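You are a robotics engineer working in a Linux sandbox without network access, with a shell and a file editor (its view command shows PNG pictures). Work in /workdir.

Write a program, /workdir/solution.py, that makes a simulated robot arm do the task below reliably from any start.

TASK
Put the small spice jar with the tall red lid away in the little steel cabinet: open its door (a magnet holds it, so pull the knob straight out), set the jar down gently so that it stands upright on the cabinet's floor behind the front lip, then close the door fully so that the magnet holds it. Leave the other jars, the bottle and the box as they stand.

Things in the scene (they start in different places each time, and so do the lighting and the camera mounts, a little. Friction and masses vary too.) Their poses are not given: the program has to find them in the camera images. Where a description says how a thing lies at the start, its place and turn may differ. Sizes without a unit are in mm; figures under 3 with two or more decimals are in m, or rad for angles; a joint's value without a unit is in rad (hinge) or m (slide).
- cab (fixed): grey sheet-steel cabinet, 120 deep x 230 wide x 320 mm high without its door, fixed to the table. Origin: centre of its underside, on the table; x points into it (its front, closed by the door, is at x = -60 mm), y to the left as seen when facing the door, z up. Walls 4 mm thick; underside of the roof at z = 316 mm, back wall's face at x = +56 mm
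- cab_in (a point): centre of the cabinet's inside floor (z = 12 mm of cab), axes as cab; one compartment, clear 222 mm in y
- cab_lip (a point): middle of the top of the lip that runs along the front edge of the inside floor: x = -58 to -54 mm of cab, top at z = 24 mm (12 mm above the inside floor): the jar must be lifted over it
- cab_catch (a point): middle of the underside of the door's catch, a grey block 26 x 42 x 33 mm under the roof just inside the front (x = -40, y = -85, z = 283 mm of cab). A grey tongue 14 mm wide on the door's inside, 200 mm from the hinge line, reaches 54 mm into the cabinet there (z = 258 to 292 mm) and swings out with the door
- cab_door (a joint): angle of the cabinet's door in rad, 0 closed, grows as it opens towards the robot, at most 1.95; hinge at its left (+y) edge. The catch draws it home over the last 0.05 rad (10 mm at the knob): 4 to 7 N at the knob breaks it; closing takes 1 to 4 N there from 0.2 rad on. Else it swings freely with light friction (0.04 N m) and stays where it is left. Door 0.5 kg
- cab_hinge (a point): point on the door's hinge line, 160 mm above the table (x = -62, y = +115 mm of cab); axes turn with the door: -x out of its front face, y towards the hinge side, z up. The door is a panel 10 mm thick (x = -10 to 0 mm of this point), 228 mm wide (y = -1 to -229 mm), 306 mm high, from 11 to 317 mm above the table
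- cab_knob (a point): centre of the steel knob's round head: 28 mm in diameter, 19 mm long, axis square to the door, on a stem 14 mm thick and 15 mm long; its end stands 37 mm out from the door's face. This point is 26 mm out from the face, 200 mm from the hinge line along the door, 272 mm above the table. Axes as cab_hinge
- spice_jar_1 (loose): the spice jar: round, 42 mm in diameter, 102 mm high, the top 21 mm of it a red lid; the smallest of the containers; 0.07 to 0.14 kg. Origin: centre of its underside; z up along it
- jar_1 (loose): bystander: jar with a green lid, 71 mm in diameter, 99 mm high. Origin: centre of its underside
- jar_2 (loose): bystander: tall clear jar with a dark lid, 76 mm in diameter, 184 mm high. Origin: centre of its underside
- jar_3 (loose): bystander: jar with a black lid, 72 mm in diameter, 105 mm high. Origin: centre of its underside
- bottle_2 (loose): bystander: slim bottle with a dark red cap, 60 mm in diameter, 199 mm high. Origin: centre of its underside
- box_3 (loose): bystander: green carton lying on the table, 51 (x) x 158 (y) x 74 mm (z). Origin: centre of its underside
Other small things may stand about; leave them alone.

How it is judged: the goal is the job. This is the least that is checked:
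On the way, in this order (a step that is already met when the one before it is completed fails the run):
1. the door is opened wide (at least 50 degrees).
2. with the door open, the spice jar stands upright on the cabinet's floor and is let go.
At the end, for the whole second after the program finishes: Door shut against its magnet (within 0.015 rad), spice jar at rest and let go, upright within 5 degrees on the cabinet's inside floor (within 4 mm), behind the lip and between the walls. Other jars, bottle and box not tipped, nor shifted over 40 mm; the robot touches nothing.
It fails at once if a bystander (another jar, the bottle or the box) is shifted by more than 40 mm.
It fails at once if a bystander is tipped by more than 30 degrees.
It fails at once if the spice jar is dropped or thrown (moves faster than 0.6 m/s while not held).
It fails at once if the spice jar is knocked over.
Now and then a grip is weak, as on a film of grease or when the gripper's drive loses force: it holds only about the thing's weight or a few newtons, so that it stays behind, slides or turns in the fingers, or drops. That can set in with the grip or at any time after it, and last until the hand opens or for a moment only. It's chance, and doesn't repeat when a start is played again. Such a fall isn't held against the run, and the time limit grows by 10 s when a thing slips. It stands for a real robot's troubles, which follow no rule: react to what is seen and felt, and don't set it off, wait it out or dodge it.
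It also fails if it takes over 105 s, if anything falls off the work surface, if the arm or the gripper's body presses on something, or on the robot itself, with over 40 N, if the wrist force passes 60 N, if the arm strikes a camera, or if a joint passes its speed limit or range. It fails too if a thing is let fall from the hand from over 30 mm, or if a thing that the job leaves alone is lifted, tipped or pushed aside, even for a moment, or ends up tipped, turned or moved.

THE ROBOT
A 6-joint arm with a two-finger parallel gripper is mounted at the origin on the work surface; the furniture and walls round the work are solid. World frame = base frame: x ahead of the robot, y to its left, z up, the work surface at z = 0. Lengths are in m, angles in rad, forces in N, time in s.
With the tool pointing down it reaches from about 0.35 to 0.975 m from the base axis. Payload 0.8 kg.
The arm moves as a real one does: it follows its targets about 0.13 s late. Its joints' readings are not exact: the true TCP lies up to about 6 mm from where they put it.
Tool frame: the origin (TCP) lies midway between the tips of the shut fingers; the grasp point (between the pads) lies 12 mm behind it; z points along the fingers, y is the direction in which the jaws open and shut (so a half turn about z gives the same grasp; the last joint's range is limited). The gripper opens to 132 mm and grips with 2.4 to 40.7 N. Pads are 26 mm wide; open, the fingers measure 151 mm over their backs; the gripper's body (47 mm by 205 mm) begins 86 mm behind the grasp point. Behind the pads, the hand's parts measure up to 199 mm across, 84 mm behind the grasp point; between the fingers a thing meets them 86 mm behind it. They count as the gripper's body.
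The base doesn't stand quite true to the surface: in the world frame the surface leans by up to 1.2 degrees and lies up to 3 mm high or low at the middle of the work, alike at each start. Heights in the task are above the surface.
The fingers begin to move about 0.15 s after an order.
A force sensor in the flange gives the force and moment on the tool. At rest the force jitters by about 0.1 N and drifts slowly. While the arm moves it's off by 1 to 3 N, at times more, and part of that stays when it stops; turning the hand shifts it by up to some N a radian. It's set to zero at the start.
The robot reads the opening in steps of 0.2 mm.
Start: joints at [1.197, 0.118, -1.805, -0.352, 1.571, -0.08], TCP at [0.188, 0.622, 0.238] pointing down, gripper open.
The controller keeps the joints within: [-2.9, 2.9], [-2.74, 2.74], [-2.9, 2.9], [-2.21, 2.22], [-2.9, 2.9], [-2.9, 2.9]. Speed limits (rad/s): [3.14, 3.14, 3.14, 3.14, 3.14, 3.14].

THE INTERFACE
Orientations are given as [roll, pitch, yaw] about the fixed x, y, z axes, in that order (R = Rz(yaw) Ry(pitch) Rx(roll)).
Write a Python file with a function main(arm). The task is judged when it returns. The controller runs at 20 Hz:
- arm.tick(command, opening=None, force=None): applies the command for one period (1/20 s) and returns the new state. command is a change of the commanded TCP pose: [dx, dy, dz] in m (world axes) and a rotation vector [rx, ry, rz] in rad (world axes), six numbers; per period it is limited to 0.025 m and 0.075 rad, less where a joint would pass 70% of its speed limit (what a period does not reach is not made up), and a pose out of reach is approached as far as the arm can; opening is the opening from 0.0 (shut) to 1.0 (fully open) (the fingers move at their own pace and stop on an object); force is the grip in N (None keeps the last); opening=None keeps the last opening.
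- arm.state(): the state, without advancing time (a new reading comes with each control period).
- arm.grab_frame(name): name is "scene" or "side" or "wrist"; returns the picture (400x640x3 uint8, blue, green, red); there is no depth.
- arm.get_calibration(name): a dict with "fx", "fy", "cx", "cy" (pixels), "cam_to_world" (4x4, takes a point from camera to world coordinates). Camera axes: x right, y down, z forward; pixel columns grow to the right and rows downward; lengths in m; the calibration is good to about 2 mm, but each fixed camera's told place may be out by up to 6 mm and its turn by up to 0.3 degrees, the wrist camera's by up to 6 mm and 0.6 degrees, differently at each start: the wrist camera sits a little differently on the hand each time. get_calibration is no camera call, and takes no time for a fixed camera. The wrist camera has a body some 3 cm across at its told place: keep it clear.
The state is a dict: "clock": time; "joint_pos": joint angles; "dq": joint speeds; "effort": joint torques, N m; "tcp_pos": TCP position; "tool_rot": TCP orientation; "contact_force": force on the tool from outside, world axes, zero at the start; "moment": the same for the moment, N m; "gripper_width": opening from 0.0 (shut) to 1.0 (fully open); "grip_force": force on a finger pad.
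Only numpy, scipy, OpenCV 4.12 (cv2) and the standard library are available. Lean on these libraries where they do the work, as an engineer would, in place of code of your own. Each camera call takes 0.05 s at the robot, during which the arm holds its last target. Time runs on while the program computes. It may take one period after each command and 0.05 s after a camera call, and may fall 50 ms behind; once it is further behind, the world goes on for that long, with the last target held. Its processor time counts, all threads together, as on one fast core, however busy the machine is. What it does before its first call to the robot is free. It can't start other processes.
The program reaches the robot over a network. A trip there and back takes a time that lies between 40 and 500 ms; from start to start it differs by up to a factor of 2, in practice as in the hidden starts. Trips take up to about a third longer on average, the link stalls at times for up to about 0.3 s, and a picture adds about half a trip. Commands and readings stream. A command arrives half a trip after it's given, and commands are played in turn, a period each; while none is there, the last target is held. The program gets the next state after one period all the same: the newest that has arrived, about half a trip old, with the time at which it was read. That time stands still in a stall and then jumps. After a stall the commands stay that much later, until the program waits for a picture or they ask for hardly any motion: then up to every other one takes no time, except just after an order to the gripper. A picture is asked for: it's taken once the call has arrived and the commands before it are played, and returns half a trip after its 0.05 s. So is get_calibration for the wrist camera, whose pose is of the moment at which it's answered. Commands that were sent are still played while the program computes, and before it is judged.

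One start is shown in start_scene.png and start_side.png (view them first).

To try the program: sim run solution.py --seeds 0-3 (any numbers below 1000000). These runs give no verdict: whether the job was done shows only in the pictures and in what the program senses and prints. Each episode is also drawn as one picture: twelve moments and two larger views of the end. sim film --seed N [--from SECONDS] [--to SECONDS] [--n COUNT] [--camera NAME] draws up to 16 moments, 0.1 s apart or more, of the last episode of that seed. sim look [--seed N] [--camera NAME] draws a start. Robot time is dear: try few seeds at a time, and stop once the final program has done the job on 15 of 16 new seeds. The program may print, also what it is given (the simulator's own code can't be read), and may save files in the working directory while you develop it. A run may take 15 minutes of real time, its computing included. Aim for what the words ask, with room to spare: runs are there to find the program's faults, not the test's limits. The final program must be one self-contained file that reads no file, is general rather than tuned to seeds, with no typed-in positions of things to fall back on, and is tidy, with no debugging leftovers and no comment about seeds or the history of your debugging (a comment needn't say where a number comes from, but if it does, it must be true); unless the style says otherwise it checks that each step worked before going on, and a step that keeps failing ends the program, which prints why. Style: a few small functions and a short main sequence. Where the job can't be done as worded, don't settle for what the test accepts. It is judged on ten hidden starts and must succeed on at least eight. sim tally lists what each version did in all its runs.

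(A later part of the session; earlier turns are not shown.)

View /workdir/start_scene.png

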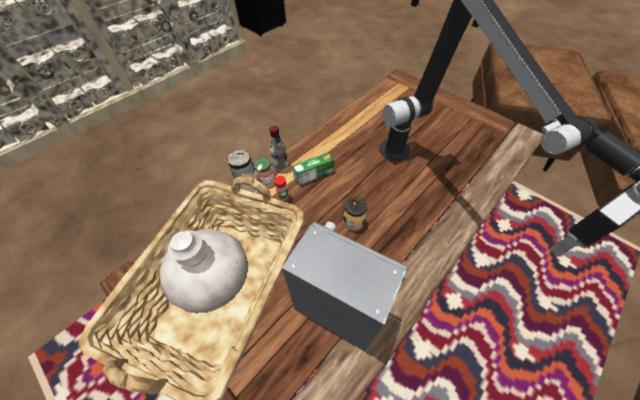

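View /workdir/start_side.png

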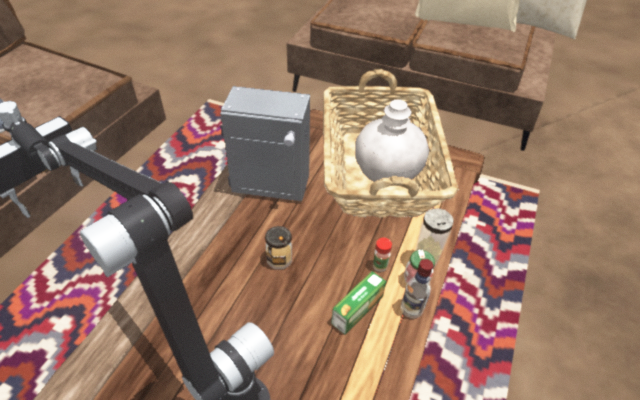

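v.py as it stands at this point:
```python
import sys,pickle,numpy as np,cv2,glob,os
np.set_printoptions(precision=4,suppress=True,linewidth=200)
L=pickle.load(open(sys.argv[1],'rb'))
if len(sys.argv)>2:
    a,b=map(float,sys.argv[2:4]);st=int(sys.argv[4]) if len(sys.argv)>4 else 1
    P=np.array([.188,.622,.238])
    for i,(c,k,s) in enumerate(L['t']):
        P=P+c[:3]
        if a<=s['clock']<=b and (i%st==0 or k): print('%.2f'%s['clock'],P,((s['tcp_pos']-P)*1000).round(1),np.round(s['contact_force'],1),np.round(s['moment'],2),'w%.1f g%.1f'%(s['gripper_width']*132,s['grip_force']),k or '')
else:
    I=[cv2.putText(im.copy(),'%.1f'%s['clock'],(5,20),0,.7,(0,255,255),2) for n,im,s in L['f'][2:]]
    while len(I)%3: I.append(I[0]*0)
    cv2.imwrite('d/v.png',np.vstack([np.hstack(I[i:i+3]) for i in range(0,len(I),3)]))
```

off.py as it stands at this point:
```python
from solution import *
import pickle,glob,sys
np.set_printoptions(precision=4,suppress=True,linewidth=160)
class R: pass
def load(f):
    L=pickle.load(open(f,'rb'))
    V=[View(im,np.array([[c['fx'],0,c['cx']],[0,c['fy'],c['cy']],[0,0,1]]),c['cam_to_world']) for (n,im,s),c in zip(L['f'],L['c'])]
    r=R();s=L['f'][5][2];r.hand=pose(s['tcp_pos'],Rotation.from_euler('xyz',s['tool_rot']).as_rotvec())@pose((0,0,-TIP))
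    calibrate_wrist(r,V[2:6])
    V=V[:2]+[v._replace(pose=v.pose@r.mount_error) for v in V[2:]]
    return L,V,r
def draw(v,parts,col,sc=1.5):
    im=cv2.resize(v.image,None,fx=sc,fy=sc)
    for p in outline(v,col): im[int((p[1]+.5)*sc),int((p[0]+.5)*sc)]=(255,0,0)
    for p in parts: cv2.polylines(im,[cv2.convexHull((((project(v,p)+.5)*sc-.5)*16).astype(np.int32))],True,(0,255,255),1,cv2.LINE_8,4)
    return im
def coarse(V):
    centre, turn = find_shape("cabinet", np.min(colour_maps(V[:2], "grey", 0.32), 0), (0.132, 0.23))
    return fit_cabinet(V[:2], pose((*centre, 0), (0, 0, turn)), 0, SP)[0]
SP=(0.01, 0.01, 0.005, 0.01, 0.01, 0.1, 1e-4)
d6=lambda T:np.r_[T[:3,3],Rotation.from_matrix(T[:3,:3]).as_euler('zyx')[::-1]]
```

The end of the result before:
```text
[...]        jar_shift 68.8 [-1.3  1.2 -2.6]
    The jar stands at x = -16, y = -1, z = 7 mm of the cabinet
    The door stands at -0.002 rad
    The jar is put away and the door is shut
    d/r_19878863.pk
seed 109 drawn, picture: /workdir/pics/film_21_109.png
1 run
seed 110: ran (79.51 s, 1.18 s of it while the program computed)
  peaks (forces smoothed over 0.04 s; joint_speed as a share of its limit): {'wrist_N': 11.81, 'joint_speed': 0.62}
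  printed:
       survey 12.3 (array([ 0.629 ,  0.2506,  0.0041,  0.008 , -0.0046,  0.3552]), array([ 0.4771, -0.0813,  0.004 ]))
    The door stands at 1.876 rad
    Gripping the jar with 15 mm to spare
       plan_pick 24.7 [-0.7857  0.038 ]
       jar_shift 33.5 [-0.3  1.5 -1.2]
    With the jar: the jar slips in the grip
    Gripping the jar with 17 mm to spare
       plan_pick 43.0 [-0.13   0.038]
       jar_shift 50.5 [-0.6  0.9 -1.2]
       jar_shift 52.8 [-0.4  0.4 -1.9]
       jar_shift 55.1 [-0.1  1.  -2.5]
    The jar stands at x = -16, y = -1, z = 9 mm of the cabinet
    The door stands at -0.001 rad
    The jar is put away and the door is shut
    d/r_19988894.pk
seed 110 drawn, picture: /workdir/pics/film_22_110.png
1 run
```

```bash
cd /workdir; python3 v.py d/r_19878863.pk 26 33 2; python3 - <<'E'
from off import *
for f in sorted(glob.glob('d/r_19*')):
    L=pickle.load(open(f,'rb'));dq=np.array([s['dq'] for c,k,s in L['t']]);t=np.array([s['clock'] for c,k,s in L['t']])
    i,j=np.unravel_index(abs(dq).argmax(),dq.shape);print(f,t[i],j,dq[i,j])
L=pickle.load(open('d/r_19643483.pk','rb'));dq=np.array([s['dq'] for c,k,s in L['t']]);i=abs(dq).max(1).argmax()
for c,k,s in L['t'][i-16:i+12]: print('%.2f'%s['clock'],c,s['dq'],s['joint_pos'])
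E
sim film --seed 109 --from 27 --to 32 --n 12 --camera side; python3 v.py d/r_19878863.pk
```

```text
26.27 [0.3868 0.4039 0.4263] [0.1 0.2 0.4] [3.  0.7 0.3] [ 0.16 -0.02  0.07] w132.0 g0.0 {'opening': 0.48484848484848486}
26.36 [0.3869 0.4036 0.4262] [0.  0.6 0.5] [3.1 0.8 0.3] [ 0.16 -0.02  0.06] w132.0 g0.0 
26.44 [0.3878 0.4013 0.4258] [-0.8  2.8  0.9] [2.9 0.6 0.3] [ 0.16 -0.02  0.07] w132.0 g0.0 
26.58 [0.3898 0.3958 0.4249] [-2.9  8.3  1.8] [2.8 0.3 0.4] [ 0.17 -0.02  0.06] w127.5 g0.0 
26.67 [0.3935 0.3861 0.4233] [-6.3 17.9  3.4] [2.4 0.6 0.1] [ 0.16 -0.02  0.06] w113.0 g0.0 
26.77 [0.3989 0.3717 0.4209] [-10.8  31.9   6.1] [ 2.   0.2 -0.2] [0.18 0.   0.04] w92.9 g0.0 
26.87 [0.406  0.3525 0.4177] [-16.2  47.5   9.5] [ 3.   0.7 -0. ] [0.2  0.04 0.05] w72.5 g0.0 
26.96 [0.4149 0.3288 0.4138] [-21.3  61.4  11.6] [2.7 0.2 1.5] [0.18 0.01 0.06] w65.3 g0.0 
27.07 [0.4253 0.3011 0.4092] [-25.7  72.6  13.5] [3.  1.4 0.4] [0.15 0.03 0.05] w64.1 g0.0 
27.18 [0.437  0.2702 0.4041] [-30.7  85.8  15.9] [ 3.1 -0.1 -0.1] [0.21 0.06 0.06] w63.9 g0.0 
27.28 [0.4495 0.237  0.3986] [-33.4  93.7  17.4] [2.4 1.  0.8] [0.21 0.07 0.05] w63.9 g0.0 
27.37 [0.4626 0.2026 0.3929] [-37.9 105.5  19.5] [1.8 1.8 0.3] [0.2  0.09 0.04] w63.9 g0.0 
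27.48 [0.4757 0.1679 0.3871] [-38.3 107.3  20.1] [3.9 2.6 0.5] [0.2  0.11 0.05] w63.9 g0.0 
27.57 [0.4885 0.1341 0.3815] [-38.5 108.3  20.5] [ 3.7  2.6 -0.5] [0.2  0.15 0.04] w63.9 g0.0 
27.66 [0.5006 0.1022 0.3762] [-39.6 111.8  21.2] [ 2.2  1.7 -0.2] [0.19 0.18 0.03] w63.9 g0.0 
27.77 [0.5116 0.0732 0.3714] [-36.1 103.4  19.9] [ 3.2  1.5 -0.5] [0.19 0.22 0.04] w63.9 g0.0 
27.87 [0.5212 0.0479 0.3672] [-32.5  94.2  18.9] [ 1.3  1.8 -1.5] [0.15 0.25 0.03] w63.9 g0.0 
27.98 [0.5291 0.0268 0.3637] [-27.3  80.3  16.6] [ 1.   1.8 -1. ] [0.14 0.26 0.03] w63.9 g0.0 
28.07 [0.5353 0.0103 0.3609] [-22.5  67.   14.5] [ 0.7  2.5 -1.2] [0.13 0.28 0.01] w63.9 g0.0 
28.18 [ 0.5397 -0.0015  0.359 ] [-17.   48.   14.1] [1.2 0.5 0.6] [0.1  0.31 0.  ] w63.9 g0.0 
28.28 [ 0.5425 -0.0088  0.3577] [-12.4  28.5  13.5] [ 2.3  1.  -0.1] [ 0.01  0.32 -0.06] w63.9 g0.0 
28.38 [ 0.5439 -0.0125  0.3571] [-8.2 20.2 10.9] [1.9 2.6 0.4] [0.08 0.35 0.01] w63.9 g0.0 
28.48 [ 0.5443 -0.0136  0.357 ] [-4.3  7.8  9.6] [1.  0.3 1.1] [ 0.05  0.34 -0.03] w63.9 g0.0 
28.57 [ 0.5443 -0.0136  0.3569] [-1.5  0.2  8.4] [ 0.3  0.9 -0.1] [ 0.06  0.35 -0.  ] w63.9 g0.0 
28.65 [ 0.5443 -0.0136  0.3553] [-0.1 -2.5  9.4] [1.2 0.6 0.1] [ 0.07  0.35 -0.  ] w63.9 g0.0 
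28.78 [ 0.5443 -0.0136  0.3501] [ 0.3 -2.6 11.2] [0.9 1.9 0.2] [0.08 0.35 0.01] w63.9 g0.0 
28.87 [ 0.5443 -0.0136  0.3401] [ 0.4 -2.  19.8] [0.9 1.  0.3] [0.1  0.34 0.01] w63.9 g0.0 
28.96 [ 0.5443 -0.0136  0.3249] [ 0.5 -1.8 33. ] [0.7 0.3 0.1] [ 0.09  0.33 -0.01] w63.9 g0.0 
29.07 [ 0.5443 -0.0136  0.3051] [ 0.5 -1.9 46.3] [0.9 0.  0.9] [ 0.08  0.33 -0.  ] w63.9 g0.0 
29.18 [ 0.5443 -0.0136  0.2814] [ 0.6 -1.2 59.5] [ 0.9  1.4 -0.8] [0.08 0.33 0.03] w63.9 g0.0 
29.27 [ 0.5443 -0.0136  0.2554] [ 0.6 -1.  70.4] [-0.1  2.1 -0.3] [0.09 0.33 0.02] w63.9 g0.0 
29.37 [ 0.5443 -0.0136  0.2285] [ 0.8 -0.8 79.6] [ 1.   1.8 -0.6] [0.08 0.34 0.01] w63.9 g0.0 
29.48 [ 0.5443 -0.0136  0.2025] [ 1.  -0.7 80.4] [1.7 0.6 0.1] [0.08 0.35 0.01] w63.9 g0.0 
29.57 [ 0.5443 -0.0136  0.1788] [ 1.1 -0.7 80.4] [0.7 1.4 0.3] [0.1  0.33 0.02] w63.9 g0.0 
29.68 [ 0.5443 -0.0136  0.159 ] [ 1.2 -0.7 71.4] [ 1.4  1.2 -1.3] [0.09 0.34 0.  ] w63.9 g0.0 
29.77 [ 0.5443 -0.0136  0.1438] [ 1.2 -0.7 60.6] [ 0.9  0.9 -1.4] [0.07 0.37 0.01] w63.9 g0.0 
29.86 [ 0.5443 -0.0136  0.1338] [ 1.2 -0.7 50.7] [ 0.6 -0.6  1. ] [ 0.1   0.35 -0.01] w63.9 g0.0 
29.98 [ 0.5443 -0.0136  0.1286] [ 1.2 -0.7 32.4] [-1.  -0.2  0.1] [ 0.03 -0.25  0.09] w63.9 g4.2 
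30.08 [ 0.5443 -0.0136  0.1276] [ 2.7 -0.9 32.6] [-27.2   0.5  22.2] [-0.05  1.15 -0.09] w63.9 g17.8 
30.17 [ 0.5446 -0.0137  0.1309] [ 2.6 -0.7 28.8] [-30.6   1.9  25.2] [ 0.03  0.84 -0.15] w63.9 g20.2 
30.27 [ 0.5451 -0.0139  0.1389] [ 2.4 -0.5 20.5] [-40.    0.9  32.2] [-0.06  1.17 -0.15] w63.9 g25.8 
30.37 [ 0.5459 -0.0142  0.1491] [ 1.7 -0.2 10.2] [-39.4   1.7  31.7] [-0.08  1.06 -0.22] w63.9 g25.4 
30.43 [ 0.5464 -0.0144  0.1571] [1.1 0.  2.1] [-38.4   1.6  31.6] [-0.05  0.91 -0.21] w63.9 g24.8 
30.57 [ 0.5467 -0.0145  0.1604] [ 0.5  0.1 -0.5] [-20.7   0.5  18.1] [-0.13  0.7  -0.23] w63.9 g13.9 
30.68 [ 0.5467 -0.0145  0.1606] [ 0.2  0.1 -0.3] [-17.4   1.3  16.3] [-0.11  0.5  -0.2 ] w63.9 g12.1 
30.77 [ 0.5467 -0.0145  0.1606] [-0.2  0.3 -0.4] [-11.2   0.6  11.9] [-0.09  0.39 -0.16] w63.9 g8.5 
30.88 [ 0.5467 -0.0145  0.1606] [-0.6  0.3 -0.1] [-4.9  1.1  6.8] [ 0.03  0.04 -0.02] w63.9 g4.5 
30.98 [ 0.5467 -0.0145  0.1606] [-0.8  0.3  0.1] [-1.5  1.5  4.9] [ 0.03 -0.04 -0.03] w63.9 g2.7 
31.07 [ 0.5467 -0.0145  0.1606] [-0.9  0.3  0.1] [-1.2  1.4  4.6] [ 0.02 -0.05 -0.03] w63.9 g2.6 {'opening': 0.48484848484848486}
31.18 [ 0.5467 -0.0145  0.1607] [-0.9  0.3 -0. ] [-1.3  1.3  4.8] [ 0.03 -0.06 -0.03] w63.9 g2.7 
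31.27 [ 0.5467 -0.0145  0.1632] [-0.9  0.3 -2.6] [-1.2  1.1  4.6] [ 0.02 -0.06 -0.03] w63.9 g2.7 
31.36 [ 0.5467 -0.0145  0.1714] [ -0.9   0.3 -10.8] [-1.6  1.5  5. ] [ 0.02 -0.06 -0.04] w63.9 g2.7 
31.47 [ 0.5467 -0.0145  0.1867] [ -0.9   0.3 -26.1] [-0.4  1.3  4.3] [ 0.02 -0.1  -0.04] w63.9 g2.3 
31.57 [ 0.5467 -0.0145  0.2089] [ -1.5   0.4 -48.8] [1.3 1.6 0.7] [0.05 0.27 0.02] w63.9 g0.3 
31.68 [ 0.5467 -0.0145  0.2366] [ -3.6   1.4 -71.4] [ 1.2  1.5 -0.6] [ 0.08  0.4  -0.01] w63.9 g0.0 
31.77 [ 0.5467 -0.0145  0.2677] [ -3.2   0.7 -86.4] [ 0.5  1.3 -1. ] [0.06 0.38 0.  ] w63.9 g0.0 
31.88 [ 0.5467 -0.0145  0.2995] [ -3.2   1.  -94.7] [-1.  -0.2 -0.4] [ 0.07  0.38 -0.  ] w63.9 g0.0 
31.97 [ 0.5467 -0.0145  0.3293] [  -2.7    1.1 -101.5] [ 0.6  1.7 -0.5] [0.09 0.37 0.01] w63.9 g0.0 
32.08 [ 0.5467 -0.0145  0.3545] [ -2.2   1.1 -91. ] [ 1.   1.1 -0.9] [ 0.06  0.36 -0.  ] w63.9 g0.0 
32.17 [ 0.5467 -0.0145  0.3733] [ -1.8   1.1 -81. ] [ 0.8  2.5 -1.2] [0.07 0.37 0.01] w63.9 g0.0 
32.27 [ 0.5467 -0.0145  0.385 ] [ -1.5   1.2 -65.6] [-0.8  0.6 -0. ] [0.08 0.34 0.  ] w63.9 g0.0 
32.38 [ 0.5467 -0.0145  0.3901] [ -1.3   1.1 -43.4] [ 2.7  1.5 -0.7] [ 0.06  0.35 -0.01] w63.9 g0.0 
32.47 [ 0.5467 -0.0145  0.3909] [ -1.3   1.1 -26.9] [0.6 1.7 0.4] [0.05 0.35 0.02] w63.9 g0.0 
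32.58 [ 0.5465 -0.0144  0.3909] [ -1.1   1.  -14.3] [-0.6  0.5 -0.8] [0.06 0.36 0.  ] w63.9 g0.0 
32.67 [ 0.5452 -0.0135  0.3908] [ 0.6  0.1 -7.5] [ 0.7  1.6 -0.6] [0.06 0.36 0.01] w63.9 g0.0 
32.77 [ 0.5424 -0.0116  0.3905] [ 3.7 -2.  -4.1] [ 1.2  1.3 -0. ] [ 0.07  0.35 -0.  ] w63.9 g0.0 
32.87 [ 0.538  -0.0088  0.3901] [ 7.8 -4.8 -2.8] [ 1.4  1.4 -0.5] [ 0.07  0.36 -0.01] w63.9 g0.0 
32.98 [ 0.5326 -0.0052  0.3896] [11.9 -7.  -1.5] [0.9 0.9 0.1] [ 0.07  0.35 -0.01] w63.9 g0.0 
d/r_19220306.pk 29.4167 5 -2.2271470732422456
d/r_19220679.pk 28.3417 5 -2.0585877455907537
d/r_19222240.pk 62.4583 5 -1.8394882838300473
d/r_19233587.pk 27.1333 5 -2.231988726190675
d/r_19288184.pk 32.075 5 -2.364271730675132
d/r_19309916.pk 27.7417 5 -1.8872080532783255
d/r_19321838.pk 27.8167 5 -1.732719724290934
d/r_19325595.pk 26.95 5 -2.11733180674912
d/r_19643483.pk 38.7167 5 -1.996869896894841
d/r_19754138.pk 26.4167 5 -2.0677055226316385
d/r_19878863.pk 27.7083 5 -2.0458909495556457
d/r_19988894.pk 26.3167 5 -1.9346526046008496
37.91 [ 0.004  -0.0148 -0.0019 -0.0075 -0.0074  0.037 ] [-0.1997 -0.3207 -0.4361 -0.3017 -0.2445 -0.6433] [ 0.7217 -0.0146 -1.5018  0.2724  1.2998  2.2241]
37.95 [ 0.0043 -0.0156 -0.002  -0.0079 -0.0078  0.039 ] [-0.2247 -0.3456 -0.4772 -0.3421 -0.2653 -0.71  ] [ 0.7128 -0.0285 -1.521   0.2588  1.2892  2.1958]
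38.01 [ 0.0045 -0.0164 -0.0021 -0.0082 -0.0082  0.0408] [-0.2615 -0.3872 -0.5353 -0.4085 -0.2859 -0.8164] [ 0.6986 -0.0499 -1.5507  0.2368  1.2733  2.1511]
38.06 [ 0.0046 -0.017  -0.0022 -0.0086 -0.0085  0.0425] [-0.2919 -0.4196 -0.5834 -0.4632 -0.3005 -0.9077] [ 0.6847 -0.0701 -1.5787  0.2149  1.2587  2.1079]
38.12 [ 0.0048 -0.0176 -0.0022 -0.0089 -0.0088  0.0439] [-0.3325 -0.4551 -0.634  -0.5417 -0.3089 -1.0225] [ 0.6664 -0.0956 -1.6142  0.1856  1.2409  2.0516]
38.17 [ 0.0049 -0.0181 -0.0023 -0.0091 -0.0091  0.0452] [-0.3718 -0.4773 -0.6737 -0.6099 -0.3121 -1.1225] [ 0.6488 -0.1189 -1.6469  0.1569  1.2253  1.998 ]
38.21 [ 0.005  -0.0185 -0.0024 -0.0093 -0.0093  0.0462] [-0.4046 -0.4975 -0.7045 -0.6636 -0.3096 -1.1921] [ 0.6326 -0.1393 -1.6756  0.1303  1.2124  1.9498]
38.25 [ 0.0051 -0.0188 -0.0024 -0.0095 -0.0094  0.047 ] [-0.4359 -0.5102 -0.7242 -0.7094 -0.3098 -1.2486] [ 0.6151 -0.1604 -1.7056  0.1011  1.1997  1.8982]
38.32 [ 0.0052 -0.019  -0.0024 -0.0096 -0.0095  0.0476] [-0.4393 -0.4385 -0.6484 -0.761  -0.1824 -1.2165] [ 0.586  -0.1912 -1.7498  0.0558  1.1824  1.8205]
38.37 [ 0.0052 -0.0191 -0.0024 -0.0097 -0.0096  0.048 ] [-0.4567 -0.5034 -0.7314 -0.8161 -0.2614 -1.3443] [ 0.5637 -0.2151 -1.7847  0.0163  1.1696  1.7566]
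38.41 [ 0.0052 -0.0192 -0.0024 -0.0097 -0.0096  0.0481] [-0.5258 -0.5137 -0.7682 -0.9383 -0.0593 -1.5075] [ 0.5435 -0.2362 -1.8161 -0.0207  1.1624  1.6972]
38.46 [ 0.0052 -0.0191 -0.0024 -0.0097 -0.0096  0.048 ] [-0.6158 -0.511  -0.8004 -1.0263 -0.3203 -1.6572] [ 0.5147 -0.2618 -1.8553 -0.0695  1.1537  1.6177]
38.46 [ 0.0052 -0.0189 -0.0024 -0.0096 -0.0095  0.0476] [-0.6158 -0.511  -0.8004 -1.0263 -0.3203 -1.6572] [ 0.5147 -0.2618 -1.8553 -0.0695  1.1537  1.6177]
38.57 [ 0.0051 -0.0187 -0.0024 -0.0095 -0.0094  0.047 ] [-0.7154 -0.4621 -0.7861 -1.1932  0.0173 -1.8624] [ 0.4422 -0.315  -1.9414 -0.1905  1.1413  1.4261]
38.59 [ 0.005  -0.0184 -0.0023 -0.0093 -0.0093  0.0462] [-0.748  -0.4418 -0.7766 -1.2213  0.0165 -1.906 ] [ 0.4238 -0.3263 -1.961  -0.2206  1.142   1.3789]
38.66 [ 0.0049 -0.0179 -0.0023 -0.0091 -0.0091  0.0452] [-0.8225 -0.3734 -0.7368 -1.2818  0.1404 -1.9365] [ 0.3716 -0.3536 -2.0117 -0.3044  1.1426  1.2506]
38.72 [ 0.0047 -0.0174 -0.0022 -0.0089 -0.0088  0.0439] [-0.8614 -0.3076 -0.6867 -1.3089  0.2626 -1.9969] [ 0.3227 -0.3735 -2.0532 -0.3802  1.1543  1.1356]
38.77 [ 0.0046 -0.0168 -0.0021 -0.0086 -0.0085  0.0425] [-0.9031 -0.2383 -0.6329 -1.3083  0.3239 -1.9868] [ 0.2785 -0.3872 -2.0863 -0.4456  1.1694  1.0361]
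38.80 [ 0.0044 -0.0162 -0.0021 -0.0082 -0.0082  0.0408] [-0.9285 -0.1925 -0.5957 -1.2904  0.3991 -1.9867] [ 0.2479 -0.3944 -2.1068 -0.4889  1.1813  0.9695]
38.87 [ 0.0042 -0.0154 -0.002  -0.0079 -0.0078  0.039 ] [-0.9582 -0.0975 -0.5066 -1.2446  0.5328 -1.9497] [ 0.185  -0.4041 -2.1436 -0.5737  1.2126  0.8382]
38.91 [ 0.004  -0.0146 -0.0019 -0.0075 -0.0074  0.037 ] [-0.9701 -0.0407 -0.4513 -1.1915  0.5865 -1.9072] [ 0.1448 -0.407  -2.1635 -0.6244  1.236   0.758 ]
38.97 [ 0.0037 -0.0138 -0.0018 -0.007  -0.007   0.0348] [-0.9809  0.0138 -0.378  -1.0817  0.693  -1.8367] [ 0.0879 -0.4073 -2.1874 -0.6912  1.2729  0.6488]
39.01 [ 0.0035 -0.0129 -0.0016 -0.0066 -0.0065  0.0326] [-0.9711  0.0284 -0.3264 -1.054   0.6734 -1.759 ] [ 0.0469 -0.407  -2.2025 -0.7351  1.3026  0.5738]
39.07 [ 0.0032 -0.0119 -0.0015 -0.0061 -0.006   0.0302] [-0.963   0.1214 -0.2132 -0.9539  0.838  -1.6607] [-0.0093 -0.4019 -2.2174 -0.7935  1.3448  0.4735]
39.10 [ 0.0029 -0.0109 -0.0014 -0.0056 -0.0056  0.0277] [-0.938   0.1598 -0.1859 -0.8636  0.7153 -1.5995] [-0.0411 -0.3973 -2.2241 -0.8238  1.371   0.419 ]
39.15 [ 0.0027 -0.0099 -0.0013 -0.0051 -0.005   0.0251] [-0.9292  0.2068 -0.1434 -0.747   0.8498 -1.5045] [-0.0876 -0.388  -2.2324 -0.8641  1.4093  0.3412]
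39.20 [ 0.0024 -0.0089 -0.0011 -0.0045 -0.0045  0.0226] [-0.8969  0.2438 -0.0935 -0.6561  0.7363 -1.4055] [-0.1333 -0.3765 -2.2384 -0.8994  1.4491  0.2683]
39.26 [ 0.0021 -0.0079 -0.001  -0.004  -0.004   0.02  ] [-0.8756  0.2686 -0.0285 -0.5703  0.7692 -1.287 ] [-0.1851 -0.3615 -2.2421 -0.9354  1.4941  0.1896]
picture: /workdir/pics/part_0_109.png
```

View /workdir/pics/part_0_109.png

View /workdir/d/v.png

```bash
cd /workdir; python3 - <<'E'
from off import *
L=pickle.load(open('d/r_19643483.pk','rb'));dq=np.array([s['dq'] for c,k,s in L['t']]);t=np.array([s['clock'] for c,k,s in L['t']])
for i in range(1,len(t)):
    if t[i]-t[i-1]>.13 and abs(dq[i-1]).max()>.2: print(t[i-1],t[i],dq[i-1],dq[i])
E
python3 v.py d/r_19643483.pk 39 47 3
```

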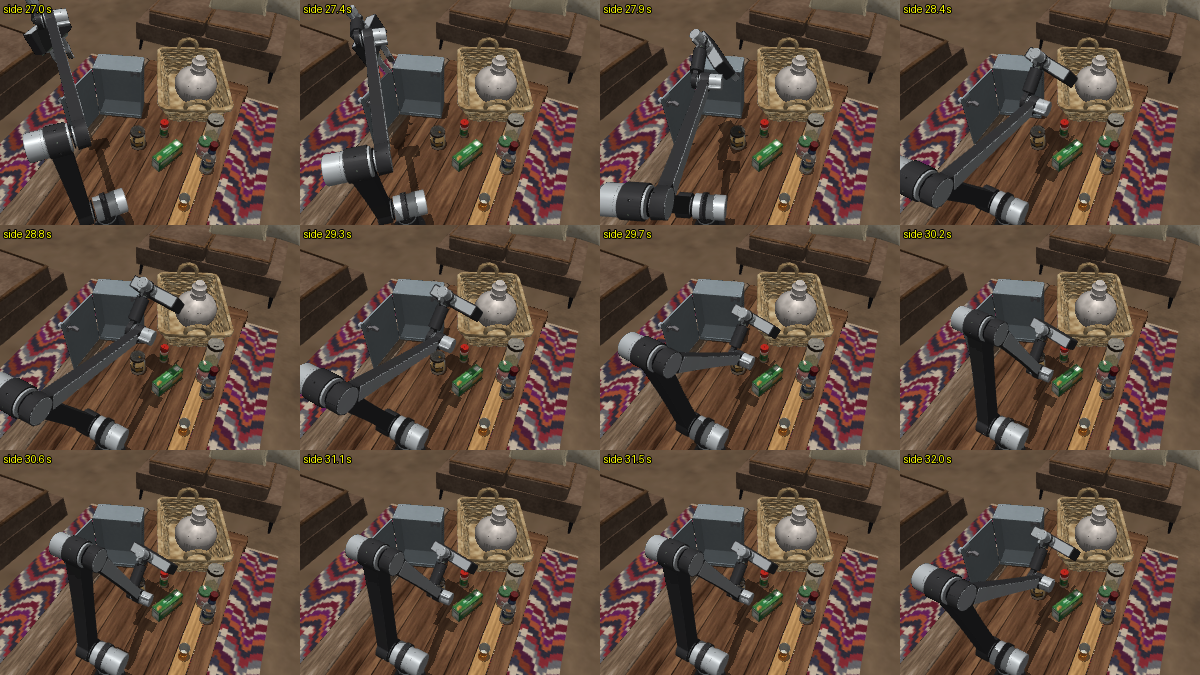

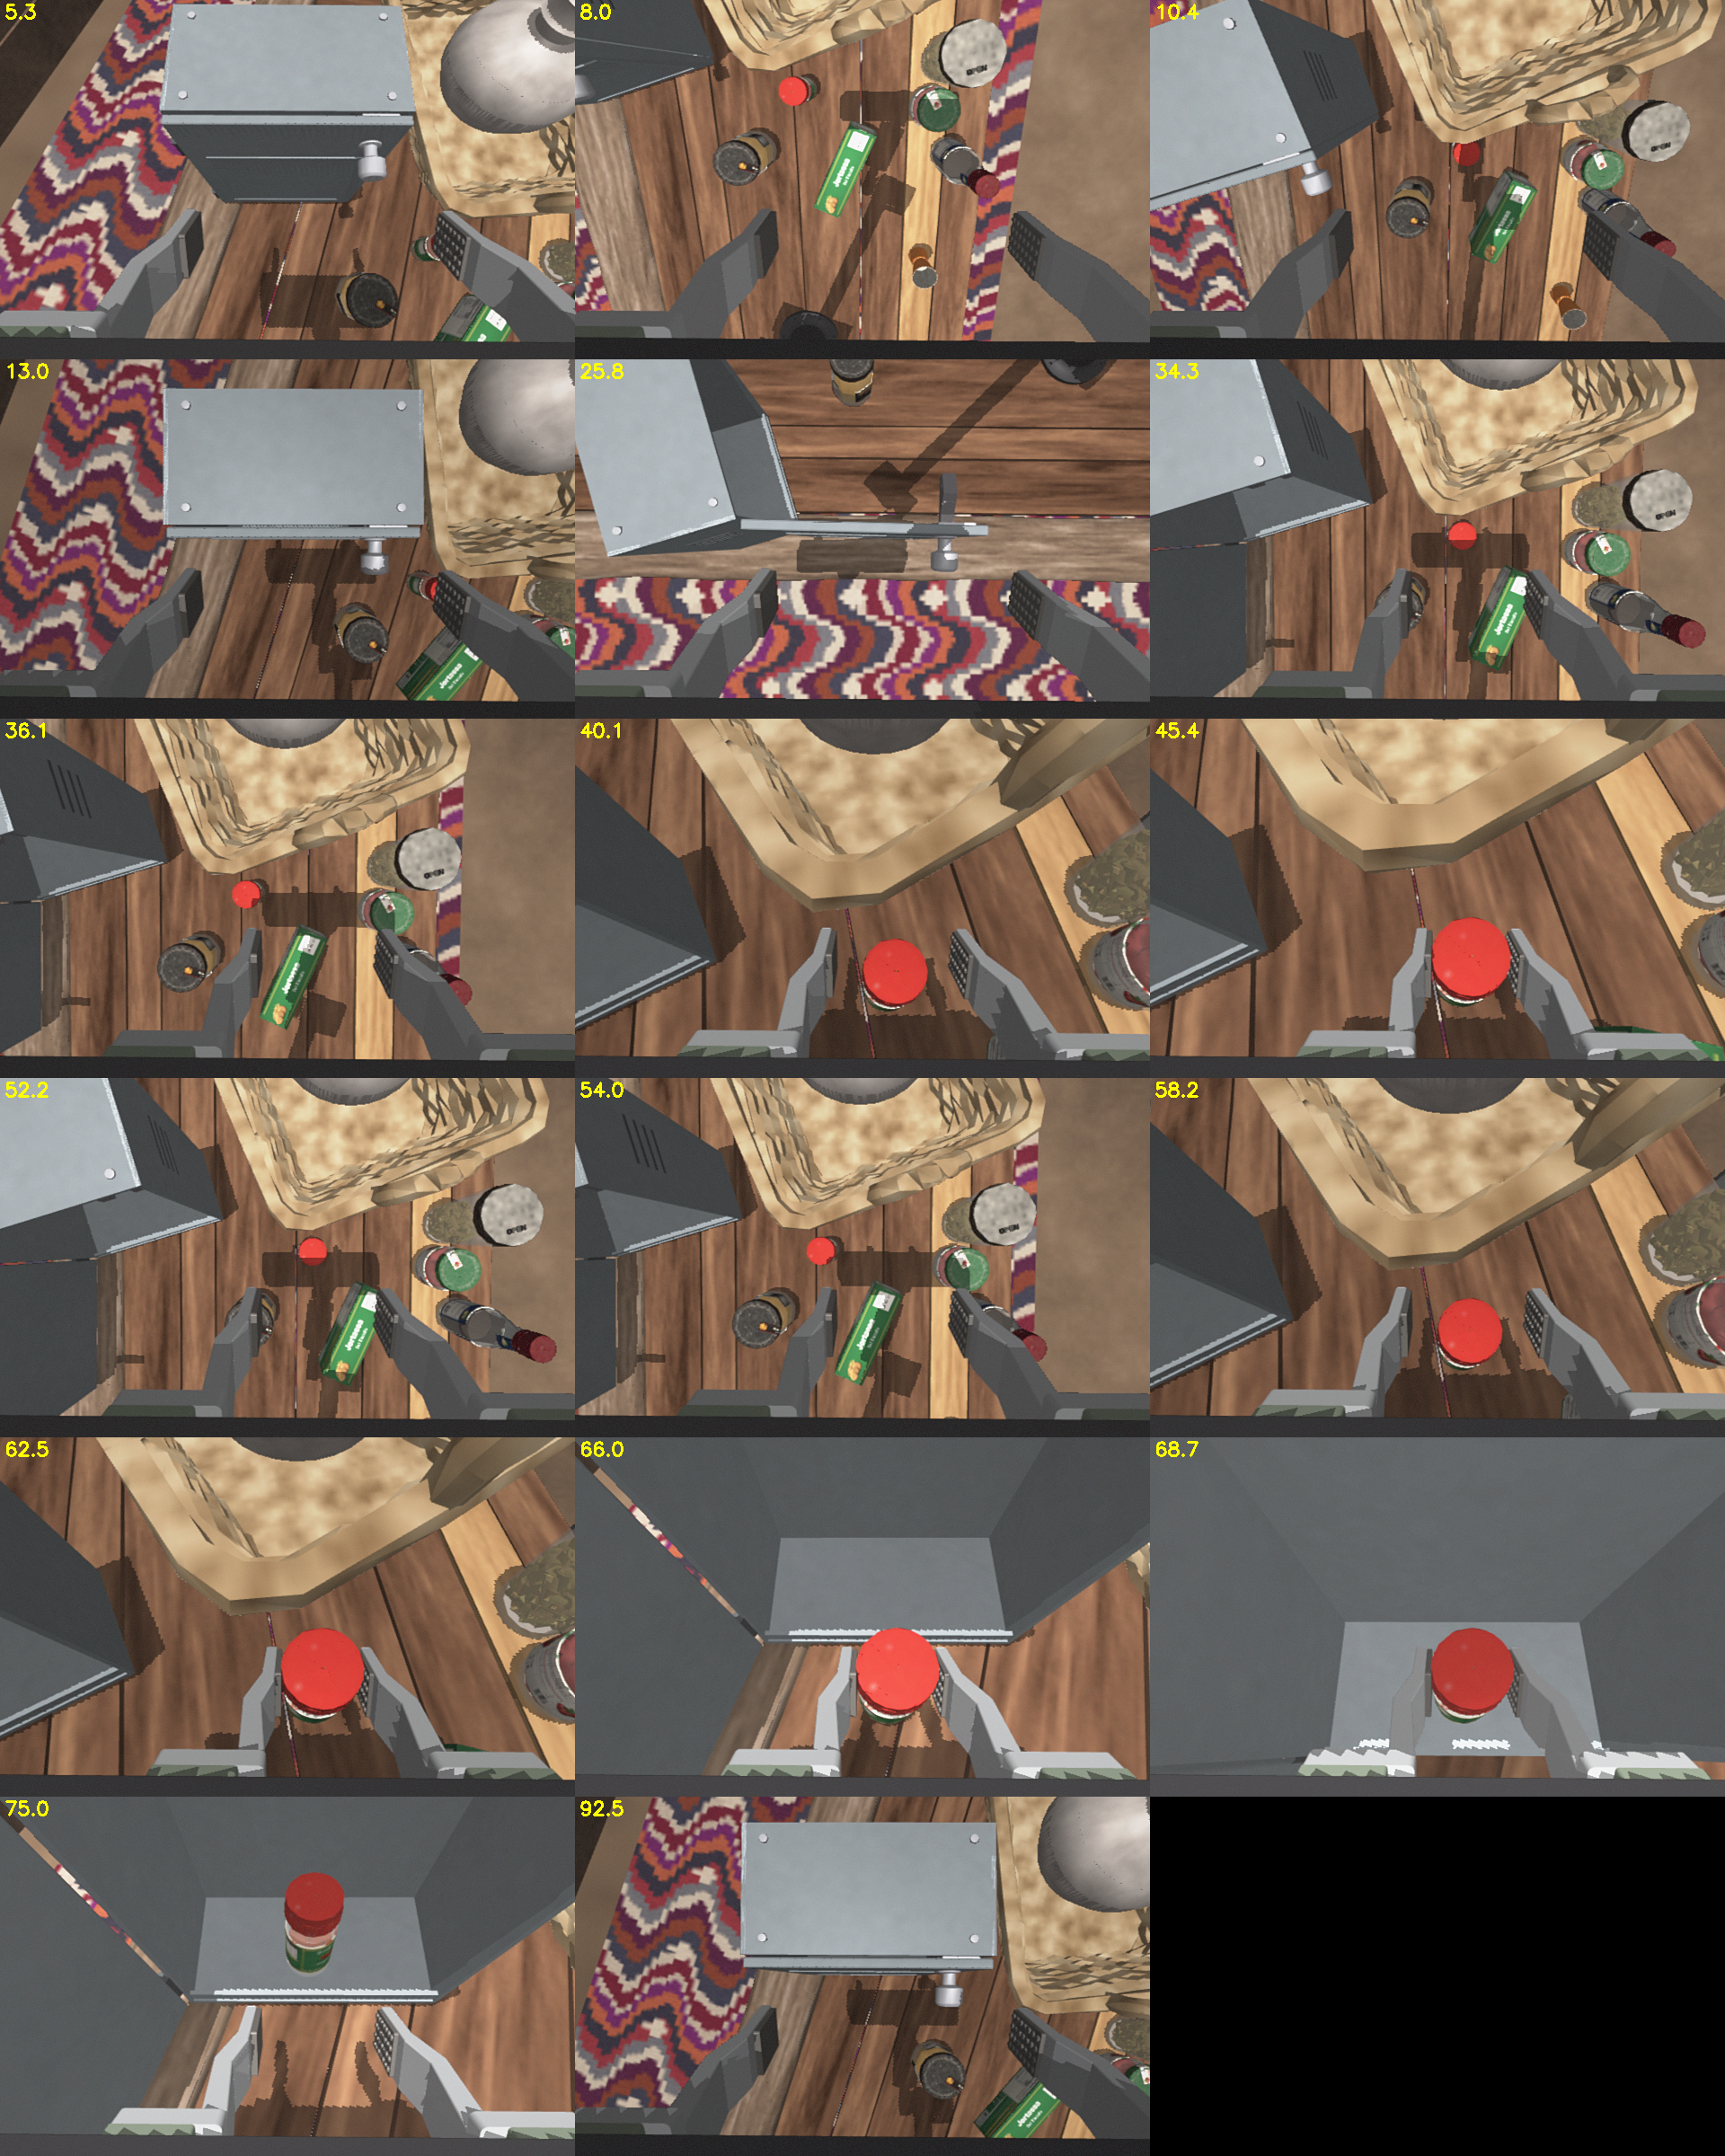

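```text
3.4417 3.725 [-0.6909 -0.5089 -0.6001 -0.5745 -0.0475  0.034 ] [-0.7059 -0.1623 -0.2504 -0.3097  0.0176 -0.0194]
12.1583 12.3 [ 0.2234 -0.2193 -0.2775 -0.1601  0.0864  0.1109] [ 0.3548 -0.2895 -0.3331 -0.2524  0.0665  0.1781]
31.5333 31.7 [ 0.1814  0.1674  0.1199 -0.0404  0.0252  0.6883] [ 0.1449  0.1574  0.1166 -0.0295  0.0076  0.5777]
40.9667 41.2167 [-0.0022  0.6329 -0.1876 -0.8165 -0.0015  0.0001] [-0.0045  0.3752 -0.0897 -0.303  -0.0807  0.0077]
58.85 59.0917 [-0.0016  0.0613 -0.0202  0.2676  0.1502 -0.0126] [-0.0098 -0.021   0.0257 -0.1217 -0.0608  0.0232]
87.0 87.175 [ 0.27   -0.376  -0.2561 -0.5998 -0.2002  0.2503] [ 0.2807 -0.2175 -0.165  -0.4041 -0.1335  0.1805]
39.10 [ 0.5677 -0.1115  0.3593] [-24.9  95.1  18.7] [ 2.3 -1.6  2.6] [0.07 0.25 0.02] w63.9 g0.0 
39.26 [ 0.5749 -0.1382  0.3559] [-20.1  69.   15.8] [ 1.7 -2.4  1.2] [0.06 0.29 0.02] w63.9 g0.0 
39.42 [ 0.5796 -0.1558  0.3536] [-15.7  44.   11.6] [ 1.9 -1.4  1.9] [0.04 0.28 0.03] w63.9 g0.0 
39.56 [ 0.5821 -0.1652  0.3524] [-14.3  25.1   1.7] [ 1.3 -1.7  0.7] [ 0.    0.34 -0.  ] w63.9 g0.0 
39.72 [ 0.5829 -0.1684  0.352 ] [-9.9  7.5 -0.5] [ 2.7 -2.5  2.4] [-0.02  0.31  0.01] w63.9 g0.0 
39.86 [ 0.583  -0.1686  0.3519] [-7.  -2.3 -1.8] [ 1.6 -2.5  2.1] [-0.04  0.34 -0.  ] w63.9 g0.0 
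40.02 [ 0.583  -0.1686  0.348 ] [-2.9 -3.4  3.7] [ 2.  -1.7  1.6] [-0.04  0.32  0.01] w63.9 g0.0 
40.16 [ 0.583  -0.1686  0.3337] [-1.3 -2.5 18.3] [ 1.6 -1.8  1.9] [-0.03  0.34  0.02] w63.9 g0.0 
40.32 [ 0.583  -0.1686  0.3073] [ 0.2 -2.6 44.2] [ 1.6 -1.7  1.7] [-0.02  0.35  0.01] w63.9 g0.0 
40.47 [ 0.583  -0.1686  0.2712] [ 2.9 -2.5 74.3] [ 1.7 -1.   3. ] [-0.03  0.27  0.02] w63.9 g0.0 
40.61 [ 0.583  -0.1686  0.23  ] [ 2.6 -2.  90.1] [ 2.1 -2.2  2.5] [-0.03  0.34  0.02] w63.9 g0.0 
40.77 [ 0.583  -0.1686  0.1899] [ 3.2 -2.1 94.2] [ 2.  -1.6  1.1] [-0.03  0.33  0.01] w63.9 g0.0 
40.92 [ 0.583  -0.1686  0.1566] [ 3.7 -2.3 87. ] [ 0.4 -3.9  2.8] [-0.03  0.34  0.02] w63.9 g0.0 
40.97 [ 0.583  -0.1686  0.1342] [ 3.8 -2.4 95.4] [ 1.9 -2.2  1.9] [-0.02  0.34  0.02] w63.9 g0.0 
41.22 [ 0.583  -0.1686  0.1238] [ 3.2 -2.5 43.2] [ 2.4 -1.5  0.3] [-0.01  0.38  0.03] w63.9 g0.0 
41.36 [ 0.583  -0.1686  0.122 ] [ 4.1 -2.2 40.1] [ 1.  -1.7  3.2] [-0.04  0.28  0.  ] w63.9 g0.0 
41.50 [ 0.583  -0.1686  0.122 ] [ 2.5 -0.9 20.8] [ 2.2 -1.   0.6] [-0.02  0.39  0.03] w63.9 g0.0 
41.66 [ 0.583  -0.1686  0.122 ] [ 2.  -1.6  6.7] [ 1.9 -2.3  1.5] [-0.03  0.34  0.02] w63.9 g0.0 
41.82 [ 0.583  -0.1686  0.122 ] [ 1.2 -0.8  2. ] [ 1.5 -1.7  1.9] [-0.03  0.33  0.02] w63.9 g0.0 
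41.96 [ 0.583  -0.1686  0.122 ] [ 0.8 -0.2  1.4] [ 1.8 -1.1  1.9] [-0.01  0.33  0.01] w63.9 g0.0 
42.11 [ 0.583  -0.1686  0.122 ] [0.5 0.1 1. ] [ 1.4 -1.6  1.8] [-0.02  0.33  0.02] w63.9 g0.0 
42.79 [ 0.5824 -0.1694  0.1217] [0.9 1.1 0.8] [ 1.4 -2.   2. ] [-0.03  0.33  0.02] w63.9 g0.0 
42.93 [ 0.5806 -0.1716  0.1207] [2.7 3.3 1.8] [ 1.5 -1.4  1.9] [-0.03  0.34  0.03] w63.9 g0.0 
43.09 [ 0.58   -0.1724  0.1204] [3.1 4.5 1.8] [ 0.9 -1.5  2.1] [-0.03  0.34  0.02] w63.9 g0.0 
43.23 [ 0.58   -0.1724  0.1194] [1.8 3.6 1.9] [ 1.4 -1.9  2.2] [-0.02  0.34  0.02] w63.9 g0.0 
43.38 [ 0.58   -0.1724  0.1139] [0.5 1.  6.8] [ 1.1 -1.9  1.3] [-0.04  0.33  0.01] w63.9 g0.0 
43.55 [ 0.58   -0.1724  0.1039] [ 0.5  0.4 16. ] [ 1.9 -1.6  2.1] [-0.03  0.33  0.02] w63.9 g0.0 
43.70 [ 0.58   -0.1724  0.092 ] [ 0.3  0.2 22.7] [ 2.2 -2.3  2.2] [-0.03  0.33  0.02] w63.9 g0.0 
43.85 [ 0.58   -0.1724  0.0819] [-0.2  0.3 22.4] [ 0.9 -2.1  1.9] [-0.04  0.33  0.02] w63.9 g0.0 
43.98 [ 0.58   -0.1724  0.0765] [-1.   0.7 17.8] [ 1.5 -1.7  2.6] [-0.03  0.34  0.03] w63.9 g0.0 
44.15 [ 0.58   -0.1724  0.0754] [-2.4  1.4  5.6] [ 1.7 -0.6  1.6] [-0.01  0.34  0.02] w63.9 g0.0 
44.30 [ 0.58   -0.1724  0.0754] [-1.3  0.8  0.7] [ 1.4 -2.   2.1] [-0.03  0.33  0.02] w63.9 g0.0 
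44.45 [ 0.58   -0.1724  0.0754] [-0.3  0.3  0.1] [ 1.3 -1.9  1.7] [-0.03  0.34  0.02] w63.9 g0.0 
44.50 [ 0.58   -0.1724  0.0754] [-0.1  0.2  0.3] [ 1.6 -1.8  1.7] [-0.03  0.32  0.02] w63.9 g0.0 {'opening': 0.0, 'force': 25}
44.60 [ 0.58   -0.1724  0.0754] [0.1 0.1 0.5] [ 1.3 -1.6  2.1] [-0.03  0.34  0.02] w63.9 g0.0 
44.74 [ 0.58   -0.1724  0.0754] [0.2 0.1 0.6] [ 1.4 -1.2  1.6] [-0.02  0.33  0.02] w63.9 g0.0 
44.90 [ 0.58   -0.1724  0.0754] [0.2 0.1 0.6] [ 1.1 -1.7  1.4] [-0.02  0.33  0.02] w51.2 g0.0 
45.05 [ 0.58   -0.1724  0.0754] [0.2 0.  0.6] [ 1.5 -1.3  1.7] [-0.03  0.33  0.02] w41.1 g25.0 
45.19 [ 0.58   -0.1724  0.0754] [0.2 0.  0.6] [ 1.5 -1.3  1.6] [-0.03  0.33  0.02] w41.1 g25.0 
45.34 [ 0.58   -0.1724  0.0759] [0.2 0.  0.2] [ 1.3 -1.1  1.5] [-0.02  0.33  0.02] w41.1 g25.0 
45.50 [ 0.58   -0.1724  0.0805] [ 0.2  0.  -4.5] [ 1.3 -1.2  1.6] [-0.02  0.34  0.02] w41.1 g25.0 
45.65 [ 0.58   -0.1724  0.0905] [  0.2   0.  -14.4] [ 1.4 -1.1  1.9] [-0.02  0.34  0.02] w41.1 g25.0 
45.80 [ 0.58   -0.1724  0.1021] [ -0.4   0.1 -25.9] [ 1.1 -1.5  0.5] [-0.01  0.46  0.02] w41.1 g25.0 
45.94 [ 0.58   -0.1724  0.1105] [  1.4  -0.7 -22.8] [ 1.4 -1.8 -0.1] [-0.03  0.38  0.02] w41.1 g25.0 
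46.10 [ 0.58   -0.1724  0.1134] [  2.4  -1.2 -10.9] [ 1.2 -1.6  0.8] [-0.03  0.41  0.01] w41.1 g25.0 
46.25 [ 0.58   -0.1724  0.1134] [ 1.3 -0.6 -2.6] [ 2.  -1.7  1. ] [-0.02  0.42  0.02] w41.1 g25.0 
46.38 [ 0.58   -0.1724  0.1134] [ 0.7 -0.3  0.5] [ 1.4 -2.   0.5] [-0.02  0.42  0.01] w41.1 g25.0
```

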